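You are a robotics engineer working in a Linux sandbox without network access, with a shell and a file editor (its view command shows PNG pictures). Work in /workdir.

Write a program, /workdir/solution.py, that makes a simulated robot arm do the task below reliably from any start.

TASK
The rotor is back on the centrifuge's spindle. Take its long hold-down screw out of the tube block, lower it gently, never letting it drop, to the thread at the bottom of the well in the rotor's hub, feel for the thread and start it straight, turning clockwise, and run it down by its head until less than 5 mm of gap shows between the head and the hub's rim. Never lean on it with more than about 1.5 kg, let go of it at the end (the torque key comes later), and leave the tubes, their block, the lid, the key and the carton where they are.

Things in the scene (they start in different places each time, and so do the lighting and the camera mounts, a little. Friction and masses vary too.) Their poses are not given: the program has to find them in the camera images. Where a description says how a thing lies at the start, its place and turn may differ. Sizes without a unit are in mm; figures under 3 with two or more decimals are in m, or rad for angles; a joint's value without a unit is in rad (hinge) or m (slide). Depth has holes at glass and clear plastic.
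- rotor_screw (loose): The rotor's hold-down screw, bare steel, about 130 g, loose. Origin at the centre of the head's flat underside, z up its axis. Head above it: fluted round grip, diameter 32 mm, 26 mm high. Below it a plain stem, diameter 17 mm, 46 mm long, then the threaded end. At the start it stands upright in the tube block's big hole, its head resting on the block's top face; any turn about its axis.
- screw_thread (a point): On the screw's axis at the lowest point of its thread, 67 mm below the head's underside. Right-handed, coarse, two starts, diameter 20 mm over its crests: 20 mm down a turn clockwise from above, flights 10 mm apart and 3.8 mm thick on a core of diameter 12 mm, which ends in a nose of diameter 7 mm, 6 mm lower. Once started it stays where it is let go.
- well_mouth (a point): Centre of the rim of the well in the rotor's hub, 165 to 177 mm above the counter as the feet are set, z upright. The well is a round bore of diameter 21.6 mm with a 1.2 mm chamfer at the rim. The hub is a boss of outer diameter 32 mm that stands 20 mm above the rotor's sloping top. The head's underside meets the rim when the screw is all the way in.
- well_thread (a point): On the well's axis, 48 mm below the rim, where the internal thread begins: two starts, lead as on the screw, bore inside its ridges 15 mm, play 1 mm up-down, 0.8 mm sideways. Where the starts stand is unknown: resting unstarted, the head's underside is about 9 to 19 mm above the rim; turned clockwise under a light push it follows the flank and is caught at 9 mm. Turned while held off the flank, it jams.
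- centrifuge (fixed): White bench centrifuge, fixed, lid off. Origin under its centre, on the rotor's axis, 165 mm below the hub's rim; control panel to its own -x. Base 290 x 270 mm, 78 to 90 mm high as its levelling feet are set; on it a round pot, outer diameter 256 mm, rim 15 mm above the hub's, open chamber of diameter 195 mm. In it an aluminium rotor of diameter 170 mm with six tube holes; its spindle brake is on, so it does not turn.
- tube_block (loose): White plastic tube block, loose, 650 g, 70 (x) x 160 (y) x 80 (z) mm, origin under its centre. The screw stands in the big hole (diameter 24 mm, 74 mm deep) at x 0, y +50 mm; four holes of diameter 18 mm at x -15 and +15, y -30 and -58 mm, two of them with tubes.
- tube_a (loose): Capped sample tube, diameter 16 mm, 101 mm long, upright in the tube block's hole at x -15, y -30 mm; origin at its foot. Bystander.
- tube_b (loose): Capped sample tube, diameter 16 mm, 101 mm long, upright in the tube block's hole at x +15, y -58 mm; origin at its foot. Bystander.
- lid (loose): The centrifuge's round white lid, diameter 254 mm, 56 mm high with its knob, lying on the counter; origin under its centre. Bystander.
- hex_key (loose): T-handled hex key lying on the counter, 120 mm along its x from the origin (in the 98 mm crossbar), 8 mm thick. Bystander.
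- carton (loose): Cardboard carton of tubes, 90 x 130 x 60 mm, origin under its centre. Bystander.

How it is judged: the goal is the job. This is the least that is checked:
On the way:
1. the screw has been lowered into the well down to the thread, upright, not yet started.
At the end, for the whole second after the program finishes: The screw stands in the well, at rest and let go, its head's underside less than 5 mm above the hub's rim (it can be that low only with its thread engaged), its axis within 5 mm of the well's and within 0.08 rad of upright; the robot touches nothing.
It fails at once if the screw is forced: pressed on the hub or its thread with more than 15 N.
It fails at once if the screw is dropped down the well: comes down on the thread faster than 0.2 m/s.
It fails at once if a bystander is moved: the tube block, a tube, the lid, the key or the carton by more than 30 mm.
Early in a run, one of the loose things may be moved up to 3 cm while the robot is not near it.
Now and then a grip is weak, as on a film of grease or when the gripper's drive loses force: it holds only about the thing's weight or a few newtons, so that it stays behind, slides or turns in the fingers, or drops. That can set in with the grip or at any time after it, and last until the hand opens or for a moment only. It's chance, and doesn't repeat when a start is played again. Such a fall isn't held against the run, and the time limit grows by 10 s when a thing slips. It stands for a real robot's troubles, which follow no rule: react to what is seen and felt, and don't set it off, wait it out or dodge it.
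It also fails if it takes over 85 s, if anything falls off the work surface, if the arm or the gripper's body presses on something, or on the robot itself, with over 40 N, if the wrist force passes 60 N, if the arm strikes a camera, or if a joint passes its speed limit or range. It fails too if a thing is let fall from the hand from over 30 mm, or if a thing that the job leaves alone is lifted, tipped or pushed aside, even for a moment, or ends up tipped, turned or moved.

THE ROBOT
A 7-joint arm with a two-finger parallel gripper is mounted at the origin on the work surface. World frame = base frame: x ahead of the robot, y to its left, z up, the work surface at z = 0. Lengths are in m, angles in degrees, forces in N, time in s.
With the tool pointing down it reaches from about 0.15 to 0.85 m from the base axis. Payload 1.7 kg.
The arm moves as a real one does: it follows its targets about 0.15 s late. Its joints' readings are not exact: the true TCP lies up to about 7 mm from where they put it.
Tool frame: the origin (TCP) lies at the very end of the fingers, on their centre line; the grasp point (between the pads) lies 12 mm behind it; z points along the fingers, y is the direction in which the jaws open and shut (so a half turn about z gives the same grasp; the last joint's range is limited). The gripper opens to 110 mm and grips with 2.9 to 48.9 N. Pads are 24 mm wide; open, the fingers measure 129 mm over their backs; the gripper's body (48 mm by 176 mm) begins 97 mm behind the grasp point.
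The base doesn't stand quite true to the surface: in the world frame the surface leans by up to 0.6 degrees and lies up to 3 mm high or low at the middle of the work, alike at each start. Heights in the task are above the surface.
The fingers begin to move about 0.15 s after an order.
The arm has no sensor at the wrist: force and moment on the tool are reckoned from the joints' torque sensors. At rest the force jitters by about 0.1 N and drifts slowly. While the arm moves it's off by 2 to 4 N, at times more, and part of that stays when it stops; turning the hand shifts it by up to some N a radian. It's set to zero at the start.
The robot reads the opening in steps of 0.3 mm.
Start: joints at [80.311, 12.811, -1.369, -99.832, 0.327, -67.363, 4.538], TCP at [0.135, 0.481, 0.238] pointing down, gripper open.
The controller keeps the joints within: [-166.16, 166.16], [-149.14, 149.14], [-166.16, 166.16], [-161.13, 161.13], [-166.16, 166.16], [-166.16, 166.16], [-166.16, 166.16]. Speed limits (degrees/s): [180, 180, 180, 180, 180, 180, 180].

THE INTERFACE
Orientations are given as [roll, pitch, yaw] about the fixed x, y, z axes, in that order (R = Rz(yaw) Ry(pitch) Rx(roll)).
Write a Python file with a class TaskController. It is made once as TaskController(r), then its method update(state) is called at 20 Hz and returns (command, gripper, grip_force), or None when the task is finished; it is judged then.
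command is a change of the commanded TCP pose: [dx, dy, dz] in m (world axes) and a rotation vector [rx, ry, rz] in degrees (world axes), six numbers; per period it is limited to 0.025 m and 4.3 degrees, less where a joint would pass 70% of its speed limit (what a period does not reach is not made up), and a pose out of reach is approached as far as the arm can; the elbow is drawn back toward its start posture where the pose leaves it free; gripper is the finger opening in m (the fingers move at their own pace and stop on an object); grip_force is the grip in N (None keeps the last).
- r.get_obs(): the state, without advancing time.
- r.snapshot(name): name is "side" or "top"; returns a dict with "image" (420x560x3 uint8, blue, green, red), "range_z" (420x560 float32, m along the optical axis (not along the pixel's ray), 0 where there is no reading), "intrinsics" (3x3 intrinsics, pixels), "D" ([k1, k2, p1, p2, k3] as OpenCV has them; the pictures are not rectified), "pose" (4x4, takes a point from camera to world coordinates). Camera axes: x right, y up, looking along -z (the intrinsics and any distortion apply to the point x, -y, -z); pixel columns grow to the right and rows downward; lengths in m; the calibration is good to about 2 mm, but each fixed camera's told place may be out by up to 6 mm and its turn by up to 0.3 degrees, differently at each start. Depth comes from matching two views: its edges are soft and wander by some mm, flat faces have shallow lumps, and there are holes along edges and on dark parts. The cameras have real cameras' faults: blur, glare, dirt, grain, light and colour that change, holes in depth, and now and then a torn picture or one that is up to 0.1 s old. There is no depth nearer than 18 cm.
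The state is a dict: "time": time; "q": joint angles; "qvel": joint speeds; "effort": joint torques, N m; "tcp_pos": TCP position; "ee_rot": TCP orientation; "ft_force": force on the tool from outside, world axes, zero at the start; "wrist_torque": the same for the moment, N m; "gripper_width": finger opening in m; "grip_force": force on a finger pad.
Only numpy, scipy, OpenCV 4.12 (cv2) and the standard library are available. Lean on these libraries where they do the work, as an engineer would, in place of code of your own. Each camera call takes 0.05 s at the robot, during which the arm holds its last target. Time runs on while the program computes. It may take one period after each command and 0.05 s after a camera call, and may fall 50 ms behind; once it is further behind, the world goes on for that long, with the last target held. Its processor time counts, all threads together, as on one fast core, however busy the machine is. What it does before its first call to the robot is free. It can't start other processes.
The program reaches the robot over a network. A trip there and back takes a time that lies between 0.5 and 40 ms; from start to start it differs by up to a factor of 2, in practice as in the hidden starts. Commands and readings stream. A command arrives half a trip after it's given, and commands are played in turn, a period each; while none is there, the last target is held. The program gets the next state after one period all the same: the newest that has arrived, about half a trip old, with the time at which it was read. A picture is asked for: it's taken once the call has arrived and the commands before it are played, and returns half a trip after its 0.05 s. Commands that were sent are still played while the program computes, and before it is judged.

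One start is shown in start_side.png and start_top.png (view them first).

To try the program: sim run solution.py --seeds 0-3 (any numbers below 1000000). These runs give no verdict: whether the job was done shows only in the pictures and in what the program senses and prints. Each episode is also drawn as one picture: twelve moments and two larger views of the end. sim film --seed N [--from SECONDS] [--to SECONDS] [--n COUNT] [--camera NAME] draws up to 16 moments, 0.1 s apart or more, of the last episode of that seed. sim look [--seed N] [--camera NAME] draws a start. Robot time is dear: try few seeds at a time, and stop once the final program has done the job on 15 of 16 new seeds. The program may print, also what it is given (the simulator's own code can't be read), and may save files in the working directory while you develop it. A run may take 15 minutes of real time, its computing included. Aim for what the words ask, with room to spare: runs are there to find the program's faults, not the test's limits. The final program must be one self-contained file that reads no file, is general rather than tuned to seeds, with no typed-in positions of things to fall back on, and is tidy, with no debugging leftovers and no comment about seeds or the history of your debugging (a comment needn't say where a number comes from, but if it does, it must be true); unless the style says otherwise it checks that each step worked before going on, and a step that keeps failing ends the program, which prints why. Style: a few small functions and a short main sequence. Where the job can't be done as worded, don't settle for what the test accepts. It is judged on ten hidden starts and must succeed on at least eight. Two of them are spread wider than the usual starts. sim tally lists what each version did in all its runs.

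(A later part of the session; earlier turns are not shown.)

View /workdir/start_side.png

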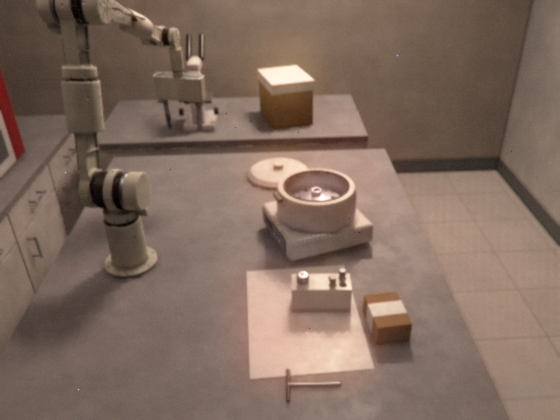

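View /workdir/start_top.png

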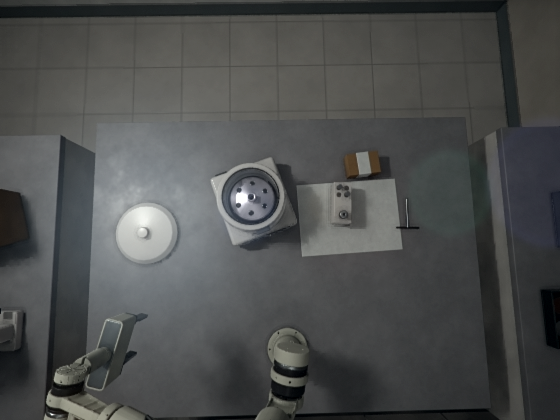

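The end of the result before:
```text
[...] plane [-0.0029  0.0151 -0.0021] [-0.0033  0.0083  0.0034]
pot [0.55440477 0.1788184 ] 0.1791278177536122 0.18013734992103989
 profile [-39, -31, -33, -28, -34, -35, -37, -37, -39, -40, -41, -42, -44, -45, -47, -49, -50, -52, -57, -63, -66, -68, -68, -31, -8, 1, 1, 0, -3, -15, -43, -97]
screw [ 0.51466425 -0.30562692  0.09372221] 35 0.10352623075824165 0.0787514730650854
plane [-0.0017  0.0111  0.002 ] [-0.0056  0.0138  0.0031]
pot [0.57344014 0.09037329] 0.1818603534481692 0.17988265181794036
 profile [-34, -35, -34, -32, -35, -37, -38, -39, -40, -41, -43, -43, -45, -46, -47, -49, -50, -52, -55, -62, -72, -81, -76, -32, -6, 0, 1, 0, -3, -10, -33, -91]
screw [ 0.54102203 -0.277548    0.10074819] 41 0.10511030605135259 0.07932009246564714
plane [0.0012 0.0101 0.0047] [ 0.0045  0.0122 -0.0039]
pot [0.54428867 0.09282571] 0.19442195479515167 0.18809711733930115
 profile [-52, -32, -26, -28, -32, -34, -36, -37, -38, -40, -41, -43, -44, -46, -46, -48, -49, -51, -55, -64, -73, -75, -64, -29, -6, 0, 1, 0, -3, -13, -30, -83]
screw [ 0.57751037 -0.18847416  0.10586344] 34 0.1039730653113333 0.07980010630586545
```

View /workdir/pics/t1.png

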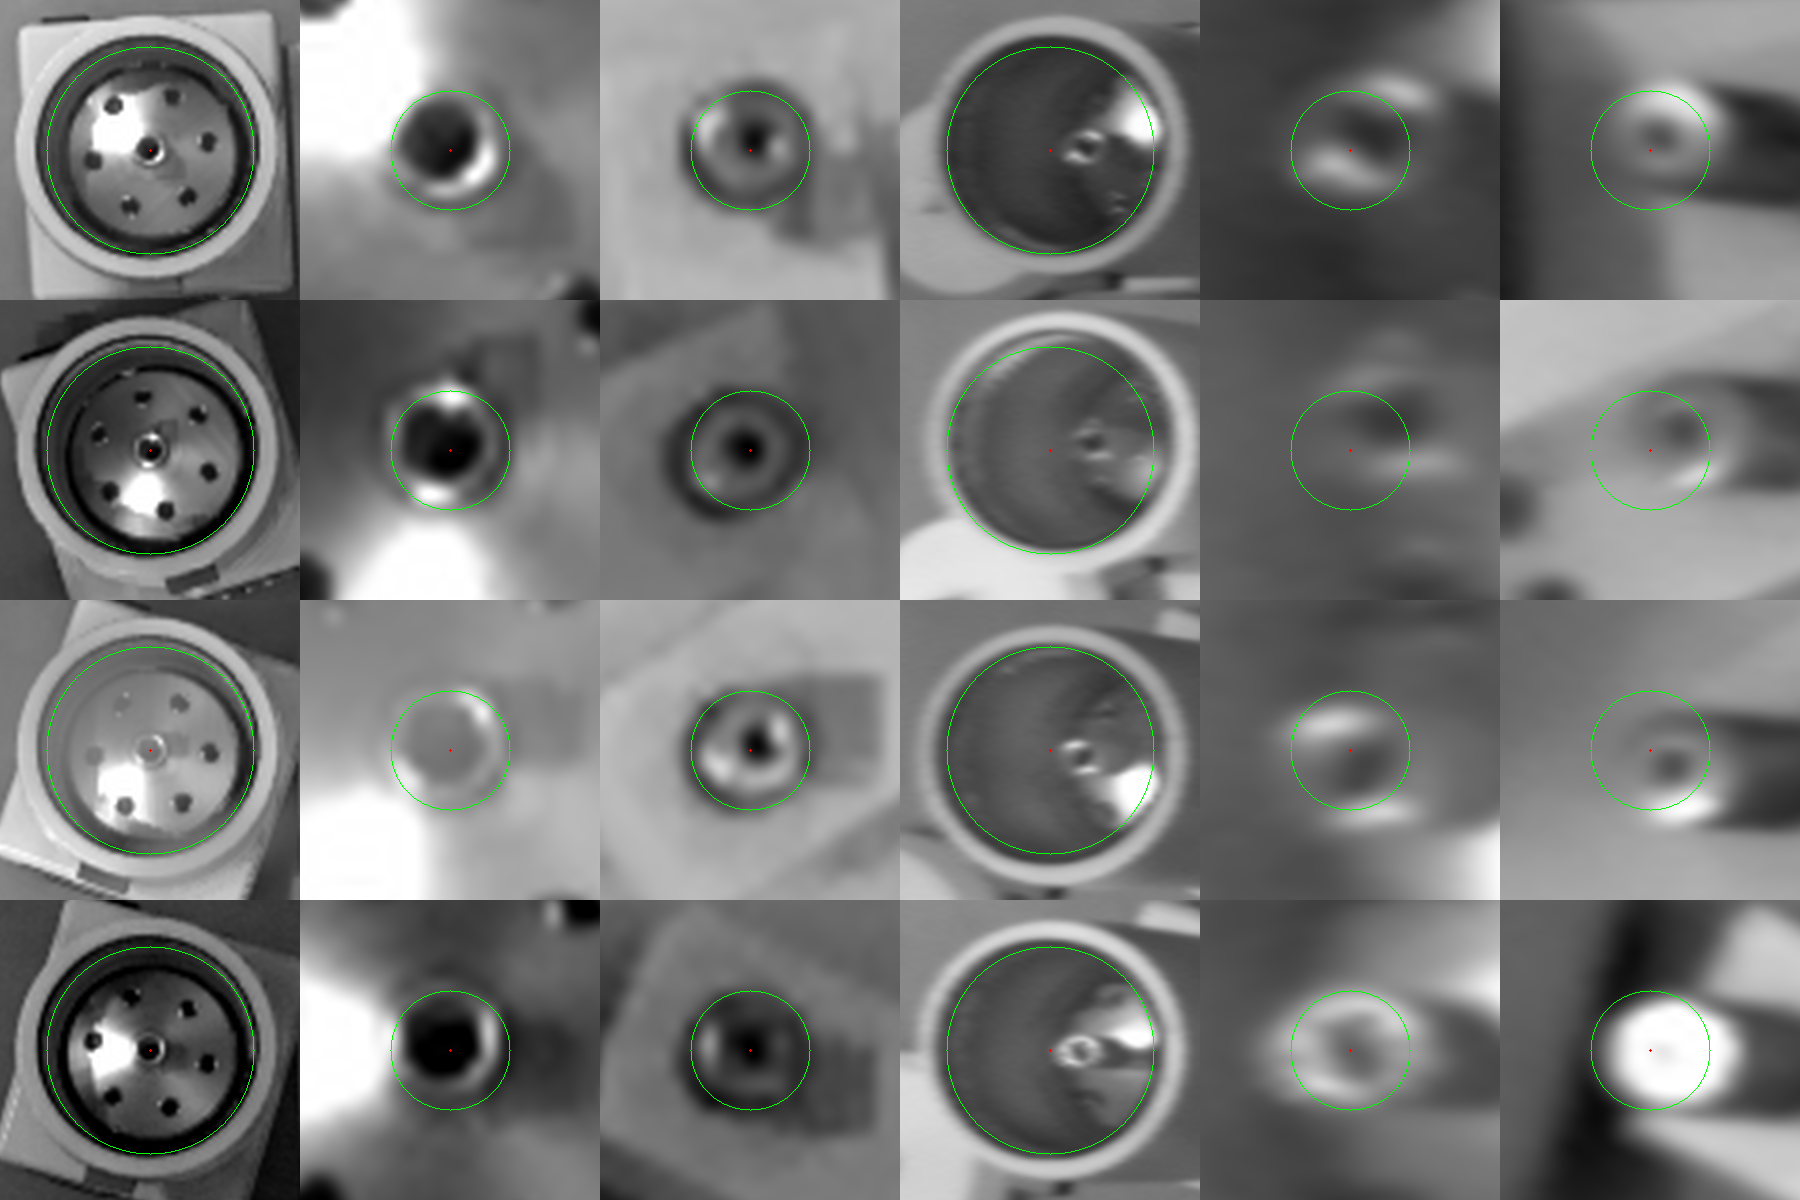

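```bash
cd /workdir; cat >> per.py <<'E'

def find_hub(V):
    p=V.points;h=V.height
    m=(h>0.172)&(h<0.2)&(p[:,0]>0.25)&(abs(p[:,1])<0.35)
    c=p[m,:2].mean(0)
    for i in range(3):
        r=np.linalg.norm(p[:,:2]-c,axis=1); mm=m&(r<0.13)&(r>0.09)
        c=optimize.least_squares(lambda c:np.linalg.norm(p[mm,:2]-c,axis=1)-0.113,c).x
    zr=np.median(p[m&(r>0.106)&(r<0.12),2])
    a=np.linspace(0,2*np.pi,90,endpoint=False); d=np.c_[np.cos(a),np.sin(a),0*a]
    rr=np.arange(0.095,0.120,0.0005)
    g=ndimage.gaussian_filter1d(V.sample(np.r_[c,zr]+d[:,None]*rr[None,:,None]),2,axis=1,order=1,mode='nearest')
    e=c+d[:,:2]*rr[g.argmax(1),None]
    f=optimize.least_squares(lambda x:np.linalg.norm(e-x[:2],axis=1)-x[2],np.r_[c,0.107],loss='soft_l1',f_scale=0.0005)
    print('hub',c,f.x,np.std(f.fun))
    return np.r_[f.x[:2],zr-0.015]
def find_screw(V,hub):
    p=V.points;h=V.height;r=np.linalg.norm(p[:,:2]-hub[:2],axis=1)
    m=(h>0.098)&(h<0.115)&(r>0.22)&(p[:,0]>0.25)&(abs(p[:,1])<0.5)
    q=p[m]; n=(np.linalg.norm(q[:,None,:2]-q[None,:,:2],axis=2)<0.016).sum(1); s=q[n.argmax()]; s=q[np.linalg.norm(q[:,:2]-s[:2],axis=1)<0.022].mean(0)
    s[2]=V.floor(s)+0.106
    g=np.dstack([*np.mgrid[-40:41,-40:41]*0.0005,np.zeros((81,81))])
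    im=V.sample(s+g); L=ndimage.gaussian_laplace(im,6); L[np.linalg.norm(g,axis=2)>0.006]=-1e9
    o=g.reshape(-1,3)[L.argmax()]
    print('screw',s,o)
    return s+o
E
cat > fw.py <<'E'
import pickle, os
from scipy.spatial.transform import Rotation as Rot
class Base:
    def __init__(s, r):
        s.r=r; s.st=r.get_obs(); s.log=[]; s.tag=''
        s.pos=s.st['tcp_pos'].copy(); s.yaw=s.st['ee_rot'][2]; s.w=0.11; s.gf=10
        s.gen=s.main()
    def update(s, st):
        s.st=st; s.log.append(dict(st,cpos=s.pos.copy(),cyaw=s.yaw,cw=s.w,tag=s.tag))
        try: return next(s.gen)
        except StopIteration:
            pickle.dump(s.log,open('data/log_%s.pkl'%s.name,'wb')); return None
    def step(s,d=(0,0,0),dy=0):
        s.pos=s.pos+d; s.yaw+=dy
        yield [*d,0,0,dy], s.w, s.gf
    def wait(s,t):
        for _ in range(round(t*20)): yield from s.step()
    def move(s,p,yaw=None,v=0.3,T=None):
        d=np.array(p)-s.pos; dy=0 if yaw is None else yaw-s.yaw
        n=int(20*(T or max(1.5*np.linalg.norm(d)/v,1.5*abs(dy)/80,0.3)))+1
        u=np.linspace(0,1,n+1)
        for k in np.diff(3*u*u-2*u**3): yield from s.step(d*k,dy*k)
E
cat > e1_.py <<'E'
class TaskController(Base):
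    name='e1'
    def main(s):
        V=View([s.r.snapshot('top') for _ in range(3)])
        hub=find_hub(V); sc=find_screw(V,hub); print(hub,sc)
        s.tag='go'; s.w=0.0
        yield from s.move(hub+[0,0,0.06],90)
        yield from s.move(hub+[0,0,0.02]); yield from s.wait(0.8)
        s.tag='touch'; f0=s.st['ft_force'][2]
        while s.st['ft_force'][2]-f0<7 and s.pos[2]>hub[2]-0.015: yield from s.step((0,0,-0.0004))
        top=s.st['tcp_pos'][2]; print('top',top)
        yield from s.wait(0.8)
        s.tag='up'
        for i in range(15): yield from s.step((0,0,0.0002))
        yield from s.move(s.pos+[0,0,0.01]); s.w=0.075; yield from s.wait(1)
        s.tag='down'
        yield from s.move([*hub[:2],top-0.012]); yield from s.wait(0.5)
        for k,yaw in enumerate((90,0,90,180)):
            s.tag='turn%d'%k
            yield from s.move(s.pos,yaw); yield from s.wait(0.6)
            s.tag='pinch%d'%k; f0=s.st['ft_force'].copy(); s.gf=3; s.w=0.02
            yield from s.wait(1.6)
            ax=np.array([-np.sin(np.radians(yaw)),np.cos(np.radians(yaw)),0])
            F=s.st['ft_force']-f0; w=s.st['gripper_width']; print(yaw,F,w,s.st['grip_force'],s.st['tcp_pos'],s.pos)
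            tgt=s.st['tcp_pos']+ax*np.sign(F@ax)*(w-0.032)/2
            print(' ->',tgt)
            s.w=0.06; yield from s.wait(0.6)
            yield from s.move(s.pos+tgt-s.st['tcp_pos'])
        s.tag='rise'
        yield from s.move(s.pos+[0,0,0.06],160); yield from s.wait(1)
        s.tag='helix'
        for i in range(150): yield from s.step((0,0,-2*0.02/360),-2)
        yield from s.wait(1)
        s.tag='back'
        yield from s.move(s.pos,90); yield from s.wait(1)
        s.tag='lat'
        for d in ((1,0,0),(-1,0,0),(0,1,0),(0,-1,0),(0,0,1),(0,0,-1)):
            for i in range(15): yield from s.step(np.array(d)*0.0002)
            yield from s.wait(0.6)
E
cat per.py fw.py e1_.py > e1.py; sim run e1.py --seeds 0
cat > plot.py <<'E'
import numpy as np, cv2, pickle, sys
def plot(log,out,t0=0,t1=1e9):
    L=[l for l in log if t0<=l['time']<=t1]
    t=np.array([l['time'] for l in L]); g=lambda k:np.array([l[k] for l in L])
    panels=[('F xyz',g('ft_force')),('M xyz',g('wrist_torque')),('tcp-cmd mm',(g('tcp_pos')-g('cpos'))*1e3),('z, cz mm',np.c_[g('tcp_pos')[:,2],g('cpos')[:,2]]*1e3),('xy rel mm',(g('tcp_pos')[:,:2]-g('tcp_pos')[-1,:2])*1e3),('width,cmd,gf',np.c_[g('gripper_width')*1e3,g('cw')*1e3,g('grip_force')]),('yaw,q7,q3',np.c_[g('cyaw'),g('q')[:,6],g('q')[:,2]])]
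    W,H=1800,200; im=np.full((H*len(panels)+20,W,3),255,np.uint8); X=(60+(t-t[0])/(t[-1]-t[0])*(W-70))
    for i,(n,Y) in enumerate(panels):
        lo,hi=Y.min(),Y.max()
        if n.startswith('tcp-cmd'): lo,hi=max(lo,-4),min(hi,4)
        hi+=1e-6; f=lambda y:i*H+H-10-(np.clip(y,lo,hi)-lo)/(hi-lo)*(H-25)
        for v in np.linspace(lo,hi,5):
            cv2.line(im,(60,int(f(v))),(W,int(f(v))),(225,225,225)); cv2.putText(im,'%.2f'%v,(0,int(f(v))+4),0,0.42,(0,0,0))
        for j in range(Y.shape[1]): cv2.polylines(im,[np.c_[X,f(Y[:,j])].astype(np.int32)],False,[(0,0,220),(0,160,0),(220,0,0)][j],1,cv2.LINE_AA)
        cv2.putText(im,n,(70,i*H+25),0,0.5,(0,0,0))
    for k in range(len(L)):
        if k==0 or L[k]['tag']!=L[k-1]['tag']:
            cv2.line(im,(int(X[k]),0),(int(X[k]),im.shape[0]),(180,180,180)); cv2.putText(im,L[k]['tag'],(int(X[k]),10+ (k%3)*0),0,0.4,(0,0,0))
    for s in np.arange(np.ceil(t[0]),t[-1],1 if t[-1]-t[0]<35 else 2): cv2.putText(im,'%d'%s,(int(np.interp(s,t,X)),im.shape[0]-5),0,0.4,(0,0,0))
    cv2.imwrite(out,im)
if __name__=='__main__':
    plot(pickle.load(open('data/log_%s.pkl'%sys.argv[1],'rb')),'pics/plot.png',*map(float,sys.argv[2:]))
E
python3 plot.py e1
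```

View /workdir/pics/plot.png

```text
seed 0: ran (54.19 s)
  peaks (forces smoothed over 0.04 s; joint_speed as a share of its limit): {'wrist_N': 18.51, 'joint_speed': 0.42}
  printed:
    hub [0.57328622 0.09037401] [0.57685242 0.09204298 0.10471034] 0.000401112106015752
    screw [ 0.54095612 -0.27738398  0.10396859] [ 0.001 -0.002  0.   ]
    [0.57685242 0.09204298 0.16645906] [ 0.54195612 -0.27938398  0.10396859]
    top 0.16236697305189354
    90 [-5.25367453 -0.35265094  3.4265287 ] 0.038349999999999995 3.000222578557441 [0.57490945 0.09204138 0.15047554] [0.57685242 0.09204298 0.15036697]
     -> [0.57173445 0.09204138 0.15047554]
    0 [ 0.14698122 -5.3691928  -1.43346948] 0.033475 2.9998394728681887 [0.57159656 0.0880693  0.1502411 ] [0.57145432 0.09197892 0.14996149]
     -> [0.57159656 0.0873318  0.1502411 ]
    90 [-5.01990285 -0.28826636  2.96101579] 0.030225 3.0003313523218367 [0.57090501 0.08695982 0.15010118] [0.57157738 0.08691986 0.14987418]
     -> [0.57179251 0.08695982 0.15010118]
    180 [ 0.97214384  0.45994305 -0.14613242] 0.0299 2.9999818420037627 [0.57125177 0.08640168 0.15010613] [0.57118332 0.08690005 0.1497253 ]
     -> [0.57125177 0.08535168 0.15010613]
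seed 0 drawn, picture: /workdir/pics/film_5_0.png
1 run
```

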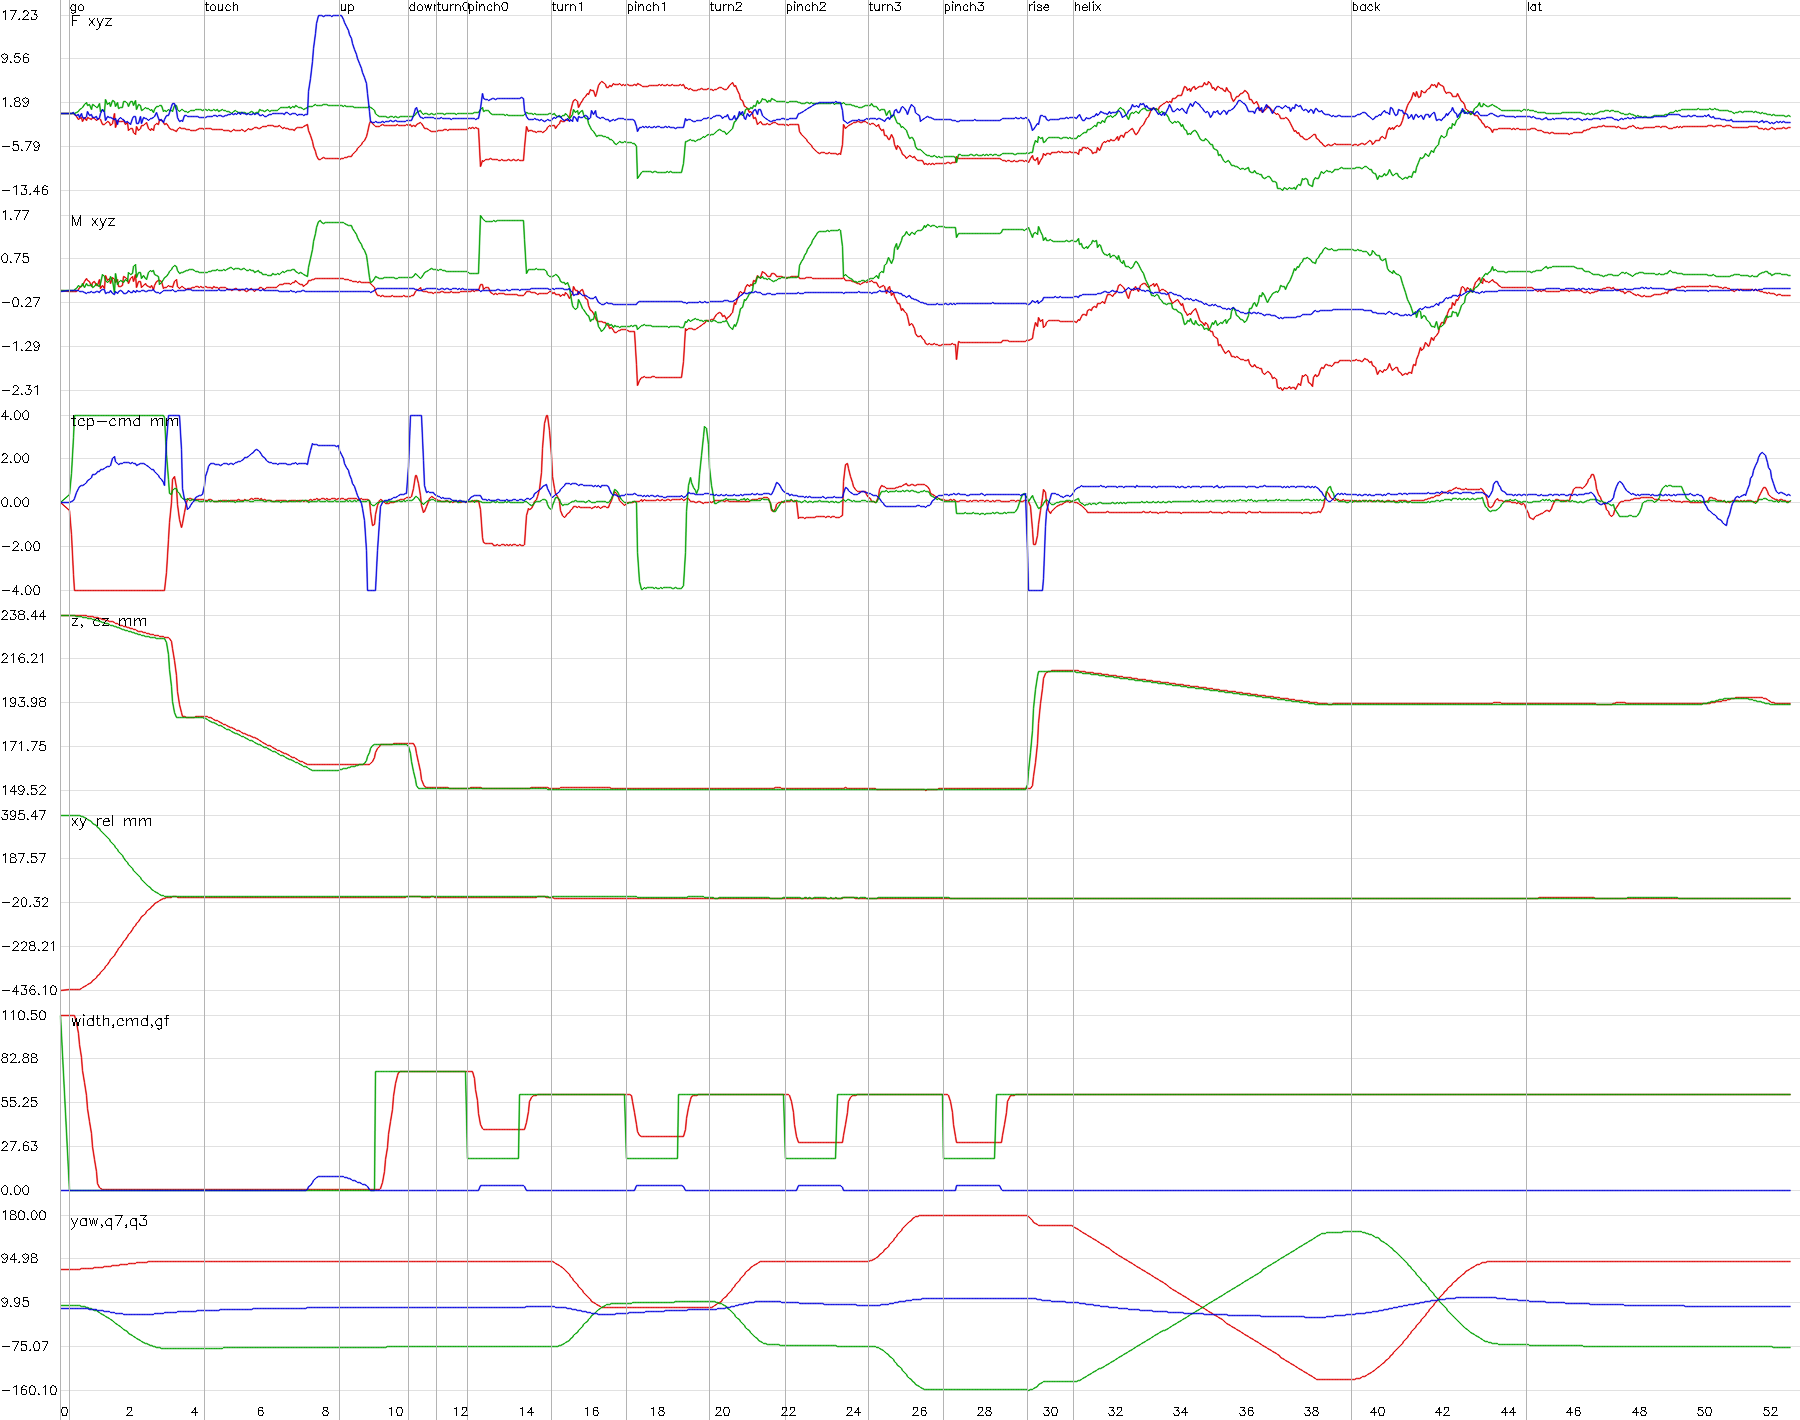

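View /workdir/pics/film_5_0.png

```bash
cd /workdir; python3 -c "
import pickle,numpy as np
np.set_printoptions(precision=2,suppress=True,linewidth=200)
L=pickle.load(open('data/log_e1.pkl','rb'))
for l in L:
    if 7.9<l['time']<9 or 9.9<l['time']<11 or 13.6<l['time']<14.8 or 25.4<l['time']<26.4: print('%.2f'%l['time'],l['tag'],l['cpos']*1e3,(l['tcp_pos']-l['cpos'])*1e3,l['ft_force'],'%.2f %.2f %.3f'%(l['cw']*1e3,l['gripper_width']*1e3,l['grip_force']),l['ee_rot'])
print([l['q'] for l in L[::100]])
"
```

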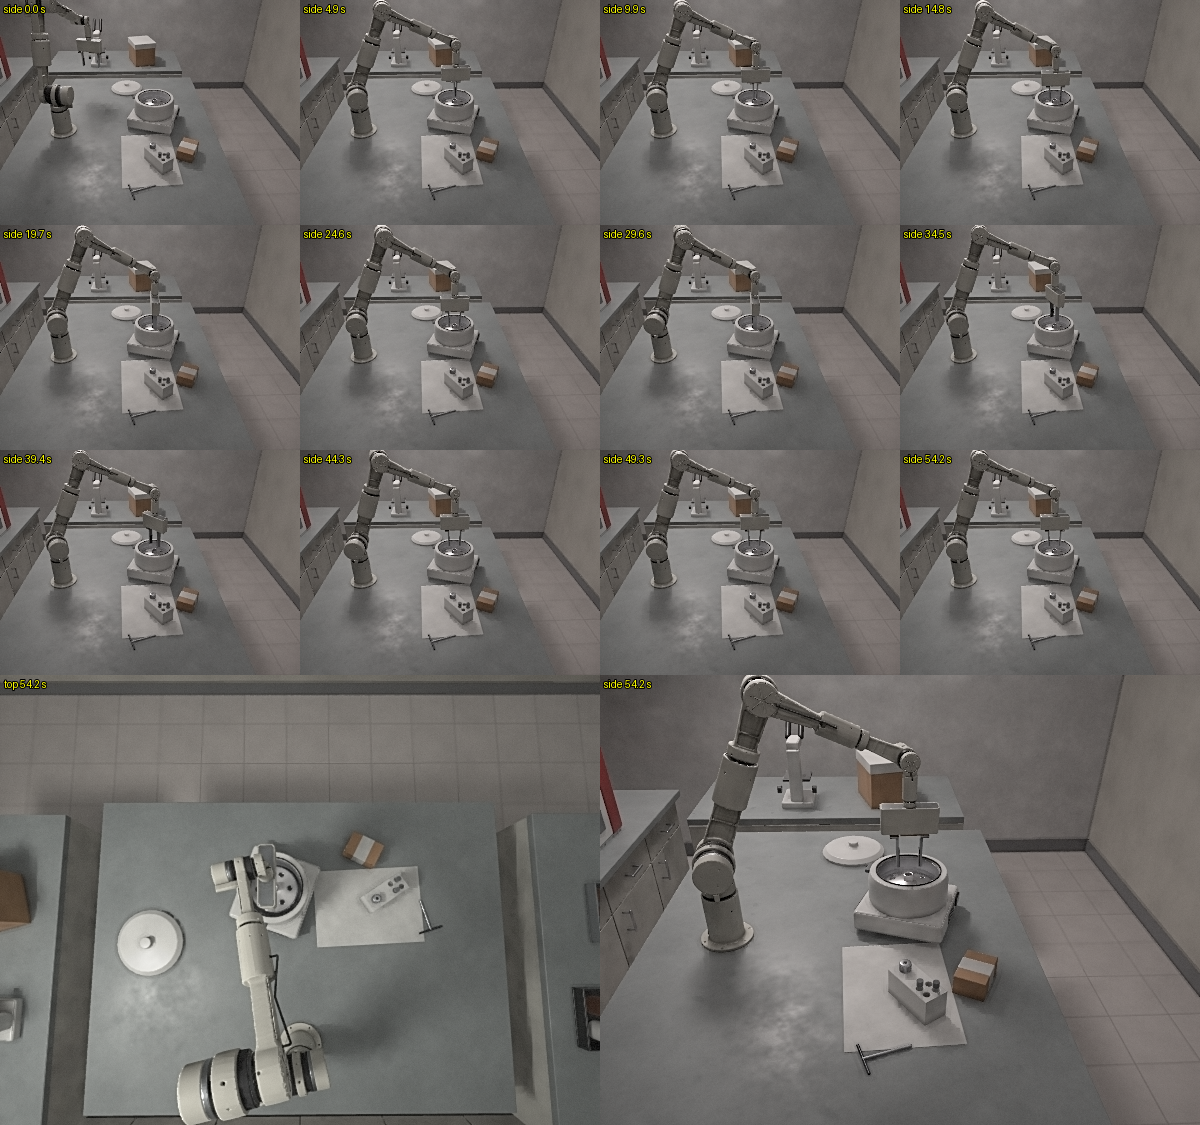

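```text
7.95 touch [576.85  92.04 159.66] [0.15 0.06 2.61] [-8.15  1.38 17.23] 0.00 0.33 8.770 [-180.      0.02   90.01]
8.00 touch [576.85  92.04 159.66] [0.17 0.03 2.61] [-7.88  1.44 17.06] 0.00 0.33 8.667 [180.     0.02  90.  ]
8.05 touch [576.85  92.04 159.66] [0.17 0.04 2.6 ] [-7.79  1.47 16.94] 0.00 0.33 8.651 [180.     0.02  90.01]
8.10 touch [576.85  92.04 159.66] [0.15 0.03 2.61] [-7.91  1.48 17.18] 0.00 0.33 8.706 [-180.      0.02   90.01]
8.15 touch [576.85  92.04 159.66] [0.17 0.07 2.59] [-7.95  1.46 17.17] 0.00 0.33 8.711 [180.     0.02  90.01]
8.20 touch [576.85  92.04 159.66] [0.16 0.05 2.61] [-7.88  1.33 17.05] 0.00 0.33 8.699 [180.     0.02  90.  ]
8.25 touch [576.85  92.04 159.66] [0.16 0.05 2.59] [-7.94  1.32 17.22] 0.00 0.33 8.697 [180.     0.02  90.01]
8.30 touch [576.85  92.04 159.66] [0.17 0.05 2.61] [-7.87  1.37 17.02] 0.00 0.33 8.696 [180.     0.02  90.01]
8.35 touch [576.85  92.04 159.66] [0.17 0.05 2.6 ] [-7.98  1.32 17.21] 0.00 0.33 8.697 [180.     0.02  90.01]
8.40 touch [576.85  92.04 159.66] [0.17 0.07 2.62] [-7.95  1.29 17.06] 0.00 0.33 8.696 [180.     0.02  90.01]
8.45 touch [576.85  92.04 159.66] [0.15 0.04 2.58] [-7.91  1.42 17.2 ] 0.00 0.33 8.695 [-180.      0.02   90.01]
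8.50 touch [576.85  92.04 159.66] [0.18 0.05 2.61] [-7.86  1.41 17.1 ] 0.00 0.33 8.697 [180.     0.02  90.  ]
8.55 up [576.85  92.04 159.86] [0.13 0.06 2.38] [-8.02  1.38 17.09] 0.00 0.33 8.693 [-180.      0.02   90.  ]
8.60 up [576.85  92.04 160.06] [0.16 0.03 2.21] [-7.93  1.35 17.1 ] 0.00 0.33 8.663 [180.     0.02  90.01]
8.65 up [576.85  92.04 160.26] [0.17 0.06 2.02] [-7.85  1.26 16.52] 0.00 0.33 8.424 [180.     0.02  90.  ]
8.70 up [576.85  92.04 160.46] [0.16 0.06 1.79] [-7.75  1.31 15.88] 0.00 0.33 8.091 [180.     0.02  90.01]
8.75 up [576.85  92.04 160.66] [0.16 0.08 1.62] [-7.73  1.25 15.12] 0.00 0.33 7.741 [180.     0.02  90.01]
8.80 up [576.85  92.04 160.86] [0.17 0.05 1.44] [-7.6   1.18 14.52] 0.00 0.33 7.395 [180.     0.01  90.  ]
8.85 up [576.85  92.04 161.06] [0.17 0.07 1.26] [-7.54  1.18 13.77] 0.00 0.33 7.050 [179.99   0.01  90.  ]
8.90 up [576.85  92.04 161.26] [0.17 0.06 1.04] [-7.61  1.14 13.07] 0.00 0.33 6.708 [179.99   0.01  90.  ]
8.95 up [576.85  92.04 161.46] [0.17 0.03 0.86] [-7.29  1.15 12.29] 0.00 0.33 6.279 [180.     0.01  90.  ]
9.95 up [576.85  92.04 172.66] [-0.05  0.03  0.09] [-2.11 -0.64 -1.42] 75.00 19.17 0.000 [-179.99    0.01   90.  ]
10.00 up [576.85  92.04 172.66] [-0.06  0.02  0.08] [-2.12 -0.74 -1.48] 75.00 26.97 0.000 [-179.98    0.     90.  ]
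10.05 up [576.85  92.04 172.66] [-0.04  0.07  0.13] [-2.22 -0.67 -1.48] 75.00 35.10 0.000 [-179.99    0.     90.  ]
10.10 up [576.85  92.04 172.66] [0.01 0.06 0.14] [-2.19 -0.64 -1.33] 75.00 43.23 0.000 [-179.99    0.     90.  ]
10.15 up [576.85  92.04 172.66] [-0.    0.03  0.2 ] [-2.07 -0.57 -1.38] 75.00 51.02 0.000 [-179.99    0.     90.  ]
10.20 up [576.85  92.04 172.66] [-0.01  0.03  0.23] [-2.13 -0.67 -1.39] 75.00 59.15 0.000 [-179.99    0.     90.  ]
10.25 up [576.85  92.04 172.66] [0.03 0.06 0.25] [-2.17 -0.65 -1.3 ] 75.00 67.28 0.000 [-179.99    0.     90.  ]
10.30 up [576.85  92.04 172.66] [0.07 0.04 0.29] [-2.06 -0.74 -1.38] 75.00 72.15 0.000 [-180.    0.   90.]
10.35 up [576.85  92.04 172.66] [0.08 0.08 0.33] [-2.1  -0.73 -1.38] 75.00 74.10 0.000 [180.  -0.  90.]
10.40 up [576.85  92.04 172.66] [0.12 0.04 0.35] [-2.12 -0.63 -1.38] 75.00 74.75 0.000 [179.99   0.    90.  ]
10.45 up [576.85  92.04 172.66] [0.12 0.07 0.37] [-2.11 -0.58 -1.41] 75.00 74.75 0.000 [179.99   0.    90.  ]
10.50 up [576.85  92.04 172.66] [0.14 0.08 0.38] [-2.1  -0.53 -1.36] 75.00 75.08 0.000 [179.99  -0.    90.  ]
10.55 up [576.85  92.04 172.66] [0.17 0.06 0.41] [-2.12 -0.53 -1.39] 75.00 75.08 0.000 [179.99   0.    90.  ]
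10.60 up [576.85  92.04 172.66] [0.22 0.09 0.43] [-2.03 -0.56 -1.26] 75.00 75.08 0.000 [179.98  -0.    90.  ]
10.65 down [576.85  92.04 171.42] [0.21 0.08 1.67] [-2.08 -0.57 -1.29] 75.00 75.08 0.000 [179.99   0.    90.  ]
10.70 down [576.85  92.04 168.24] [0.24 0.08 4.88] [-2.04 -0.57 -1.31] 75.00 75.08 0.000 [179.98  -0.    90.  ]
10.75 down [576.85  92.04 163.89] [0.29 0.07 9.27] [-2.24 -0.53 -1.3 ] 75.00 75.08 0.000 [179.97  -0.    90.  ]
10.80 down [576.85  92.04 159.14] [ 0.62  0.15 13.76] [-2.22 -0.56 -0.44] 75.00 75.08 0.000 [179.9   -0.02  90.  ]
10.85 down [576.85  92.04 154.79] [ 1.23  0.27 16.48] [-2.25 -0.15  0.84] 75.00 75.08 0.000 [179.78  -0.04  90.  ]
10.90 down [576.85  92.04 151.6 ] [ 1.23  0.29 16.27] [-2.    0.13  0.97] 75.00 75.08 0.000 [179.76  -0.05  90.  ]
10.95 down [576.85  92.04 150.37] [ 0.87  0.2  13.03] [-1.87  0.29 -0.02] 75.00 75.08 0.000 [179.82  -0.04  90.  ]
13.65 pinch0 [576.85  92.04 150.37] [-1.93  0.02  0.12] [-8.2  -0.24  2.53] 20.00 38.35 3.000 [-179.75    0.03   90.  ]
13.70 pinch0 [576.85  92.04 150.37] [-1.96  0.02  0.09] [-8.15 -0.33  2.53] 20.00 38.35 3.000 [-179.74    0.02   89.99]
13.75 pinch0 [576.85  92.04 150.37] [-1.92 -0.01  0.11] [-8.26 -0.36  2.54] 20.00 38.35 3.000 [-179.74    0.02   89.99]
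13.80 pinch0 [576.85  92.04 150.37] [-1.96 -0.01  0.07] [-8.22 -0.39  2.53] 20.00 38.35 3.000 [-179.74    0.02   89.98]
13.85 pinch0 [576.85  92.04 150.37] [-1.92 -0.01  0.12] [-8.15 -0.36  2.55] 20.00 38.35 3.000 [-179.75    0.02   89.99]
13.90 pinch0 [576.85  92.04 150.37] [-1.94  0.    0.13] [-8.21 -0.37  2.61] 20.00 38.35 3.000 [-179.74    0.02   89.99]
13.95 pinch0 [576.85  92.04 150.37] [-1.96  0.01  0.08] [-8.28 -0.32  2.6 ] 20.00 38.35 3.000 [-179.74    0.02   89.99]
14.00 pinch0 [576.85  92.04 150.37] [-1.94 -0.    0.11] [-8.15 -0.35  2.58] 20.00 38.35 3.000 [-179.74    0.02   89.98]
14.05 pinch0 [576.85  92.04 150.37] [-1.92 -0.01  0.12] [-8.29 -0.33  2.57] 60.00 38.35 3.000 [-179.75    0.02   89.98]
14.10 pinch0 [576.85  92.04 150.37] [-1.95  0.01  0.12] [-8.27 -0.36  2.69] 60.00 38.35 3.000 [-179.74    0.02   89.98]
14.15 pinch0 [576.85  92.04 150.37] [-1.97  0.01  0.1 ] [-8.25 -0.33  2.61] 60.00 38.35 3.001 [-179.74    0.02   89.98]
14.20 pinch0 [576.85  92.04 150.37] [-1.93  0.04  0.1 ] [-6.02 -0.26  0.55] 60.00 38.35 2.000 [-179.75    0.01   89.99]
14.25 pinch0 [576.85  92.04 150.37] [-0.6   0.04  0.16] [-2.31  0.09 -0.65] 60.00 42.57 0.000 [-179.96    0.01   90.01]
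14.30 pinch0 [576.85  92.04 150.37] [-0.29 -0.07  0.17] [-3.19 -0.01 -1.04] 60.00 49.40 0.000 [179.98   0.01  90.01]
14.35 pinch0 [576.85  92.04 150.37] [-0.32 -0.11  0.12] [-3.05 -0.05 -1.01] 60.00 55.90 0.000 [179.99   0.01  90.  ]
14.40 pinch0 [576.85  92.04 150.37] [-0.28 -0.12  0.17] [-3.03 -0.12 -1.09] 60.00 58.50 0.000 [179.98   0.01  90.  ]
14.45 pinch0 [576.85  92.04 150.37] [-0.11 -0.08  0.27] [-3.19 -0.17 -1.06] 60.00 59.48 0.000 [179.97   0.    90.  ]
14.50 pinch0 [576.85  92.04 150.37] [ 0.06 -0.02  0.39] [-3.15 -0.06 -0.98] 60.00 59.80 0.000 [179.95  -0.    90.  ]
14.55 pinch0 [576.85  92.04 150.37] [0.15 0.04 0.44] [-3.34 -0.22 -1.02] 60.00 59.80 0.000 [179.94  -0.01  90.01]
14.60 pinch0 [576.85  92.04 150.37] [0.28 0.06 0.51] [-3.22 -0.2  -1.11] 60.00 60.12 0.000 [179.93  -0.01  90.01]
14.65 pinch0 [576.55  92.04 150.34] [0.6  0.04 0.59] [-3.25 -0.3  -1.29] 60.00 60.12 0.000 [179.92  -0.01  90.  ]
14.70 pinch0 [575.78  92.03 150.29] [1.39 0.08 0.63] [-3.19 -0.31 -1.17] 60.00 60.12 0.000 [179.93  -0.02  90.  ]
14.75 pinch0 [574.73  92.02 150.21] [2.48 0.14 0.73] [-3.31 -0.29 -1.3 ] 60.00 60.12 0.000 [179.92  -0.02  90.  ]
25.45 turn3 [571.18  86.9  149.73] [ 0.66  0.52 -0.18] [-4.46 -0.27 -0.41] 60.00 60.12 0.000 [-179.99   -0.05  117.4 ]
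25.50 turn3 [571.18  86.9  149.73] [ 0.64  0.49 -0.2 ] [-5.56 -0.61  0.51] 60.00 60.12 0.000 [-179.99   -0.05  121.1 ]
25.55 turn3 [571.18  86.9  149.73] [ 0.69  0.53 -0.18] [-6.33 -1.45  0.59] 60.00 60.12 0.000 [180.    -0.06 124.89]
25.60 turn3 [571.18  86.9  149.73] [ 0.71  0.5  -0.17] [-5.63 -1.77  0.09] 60.00 60.12 0.000 [179.99  -0.05 128.76]
25.65 turn3 [571.18  86.9  149.73] [ 0.72  0.49 -0.2 ] [-6.09 -1.78  0.14] 60.00 60.12 0.000 [179.99  -0.05 132.67]
25.70 turn3 [571.18  86.9  149.73] [ 0.73  0.51 -0.19] [-6.71 -2.57  0.99] 60.00 60.12 0.000 [179.98  -0.05 136.6 ]
25.75 turn3 [571.18  86.9  149.73] [ 0.78  0.55 -0.18] [-7.21 -2.31  1.18] 60.00 60.12 0.000 [179.96  -0.05 140.51]
25.80 turn3 [571.18  86.9  149.73] [ 0.82  0.52 -0.19] [-7.46 -2.67  0.75] 60.00 60.12 0.000 [179.95  -0.05 144.39]
25.85 turn3 [571.18  86.9  149.73] [ 0.85  0.53 -0.18] [-7.96 -3.09  0.31] 60.00 60.12 0.000 [179.95  -0.04 148.2 ]
25.90 turn3 [571.18  86.9  149.73] [ 0.79  0.53 -0.19] [-7.8  -3.56 -0.27] 60.00 60.12 0.000 [179.95  -0.04 151.92]
25.95 turn3 [571.18  86.9  149.73] [ 0.78  0.51 -0.2 ] [-7.33 -4.48  0.9 ] 60.00 60.12 0.000 [179.95  -0.04 155.51]
26.00 turn3 [571.18  86.9  149.73] [ 0.82  0.55 -0.19] [-7.59 -4.17  1.49] 60.00 60.12 0.000 [179.94  -0.04 158.96]
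26.05 turn3 [571.18  86.9  149.73] [ 0.81  0.56 -0.17] [-7.68 -4.26  1.41] 60.00 60.12 0.000 [179.94  -0.04 162.24]
26.10 turn3 [571.18  86.9  149.73] [ 0.79  0.5  -0.18] [-7.54 -4.92  1.07] 60.00 60.12 0.000 [179.94  -0.03 165.29]
26.15 turn3 [571.18  86.9  149.73] [ 0.8   0.51 -0.19] [-7.85 -5.8   0.12] 60.00 60.12 0.000 [179.93  -0.03 168.13]
26.20 turn3 [571.18  86.9  149.73] [ 0.84  0.46 -0.16] [-8.25 -6.38 -0.25] 60.00 60.12 0.000 [179.93  -0.02 170.7 ]
26.25 turn3 [571.18  86.9  149.73] [ 0.82  0.47 -0.15] [-8.24 -6.31 -0.35] 60.00 60.12 0.000 [179.93  -0.02 172.99]
26.30 turn3 [571.18  86.9  149.73] [ 0.8   0.5  -0.19] [-8.24 -6.36 -1.39] 60.00 60.12 0.000 [179.93  -0.02 174.97]
26.35 turn3 [571.18  86.9  149.73] [ 0.81  0.5  -0.19] [-8.34 -6.75 -1.09] 60.00 60.12 0.000 [179.93  -0.02 176.61]
[array([ 80.31,  12.85,  -1.36, -99.83,   0.33, -67.37,   4.54]), array([ 15.96,  25.24,  -3.79, -91.12,   1.8 , -63.7 , -78.26]), array([ 12.71,  24.84,   0.7 , -92.55,  -0.34, -62.61, -76.5 ]), array([ 12.73,  25.54,   0.85, -94.91,  -0.43, -59.55, -74.49]), array([ 13.9 ,  25.9 ,  -1.43, -94.57,   0.72, -59.54,   5.62]), array([  8.05,  24.7 ,   6.48, -96.1 ,  -3.1 , -59.4 , -88.61]), array([   3.05,   20.51,   12.88,  -93.27,   -4.87,  -66.76, -143.09]), array([ 22.23,  25.64, -13.27, -88.97,   6.23, -66.22,  14.49]), array([ 17.57,  24.48,  -6.64, -90.75,   3.04, -64.95, 135.31]), array([  4.17,  21.68,  11.4 , -93.98,  -4.64, -64.78, -73.24]), array([ 10.7 ,  22.73,   2.77, -92.54,  -1.19, -64.76, -76.25])]
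```

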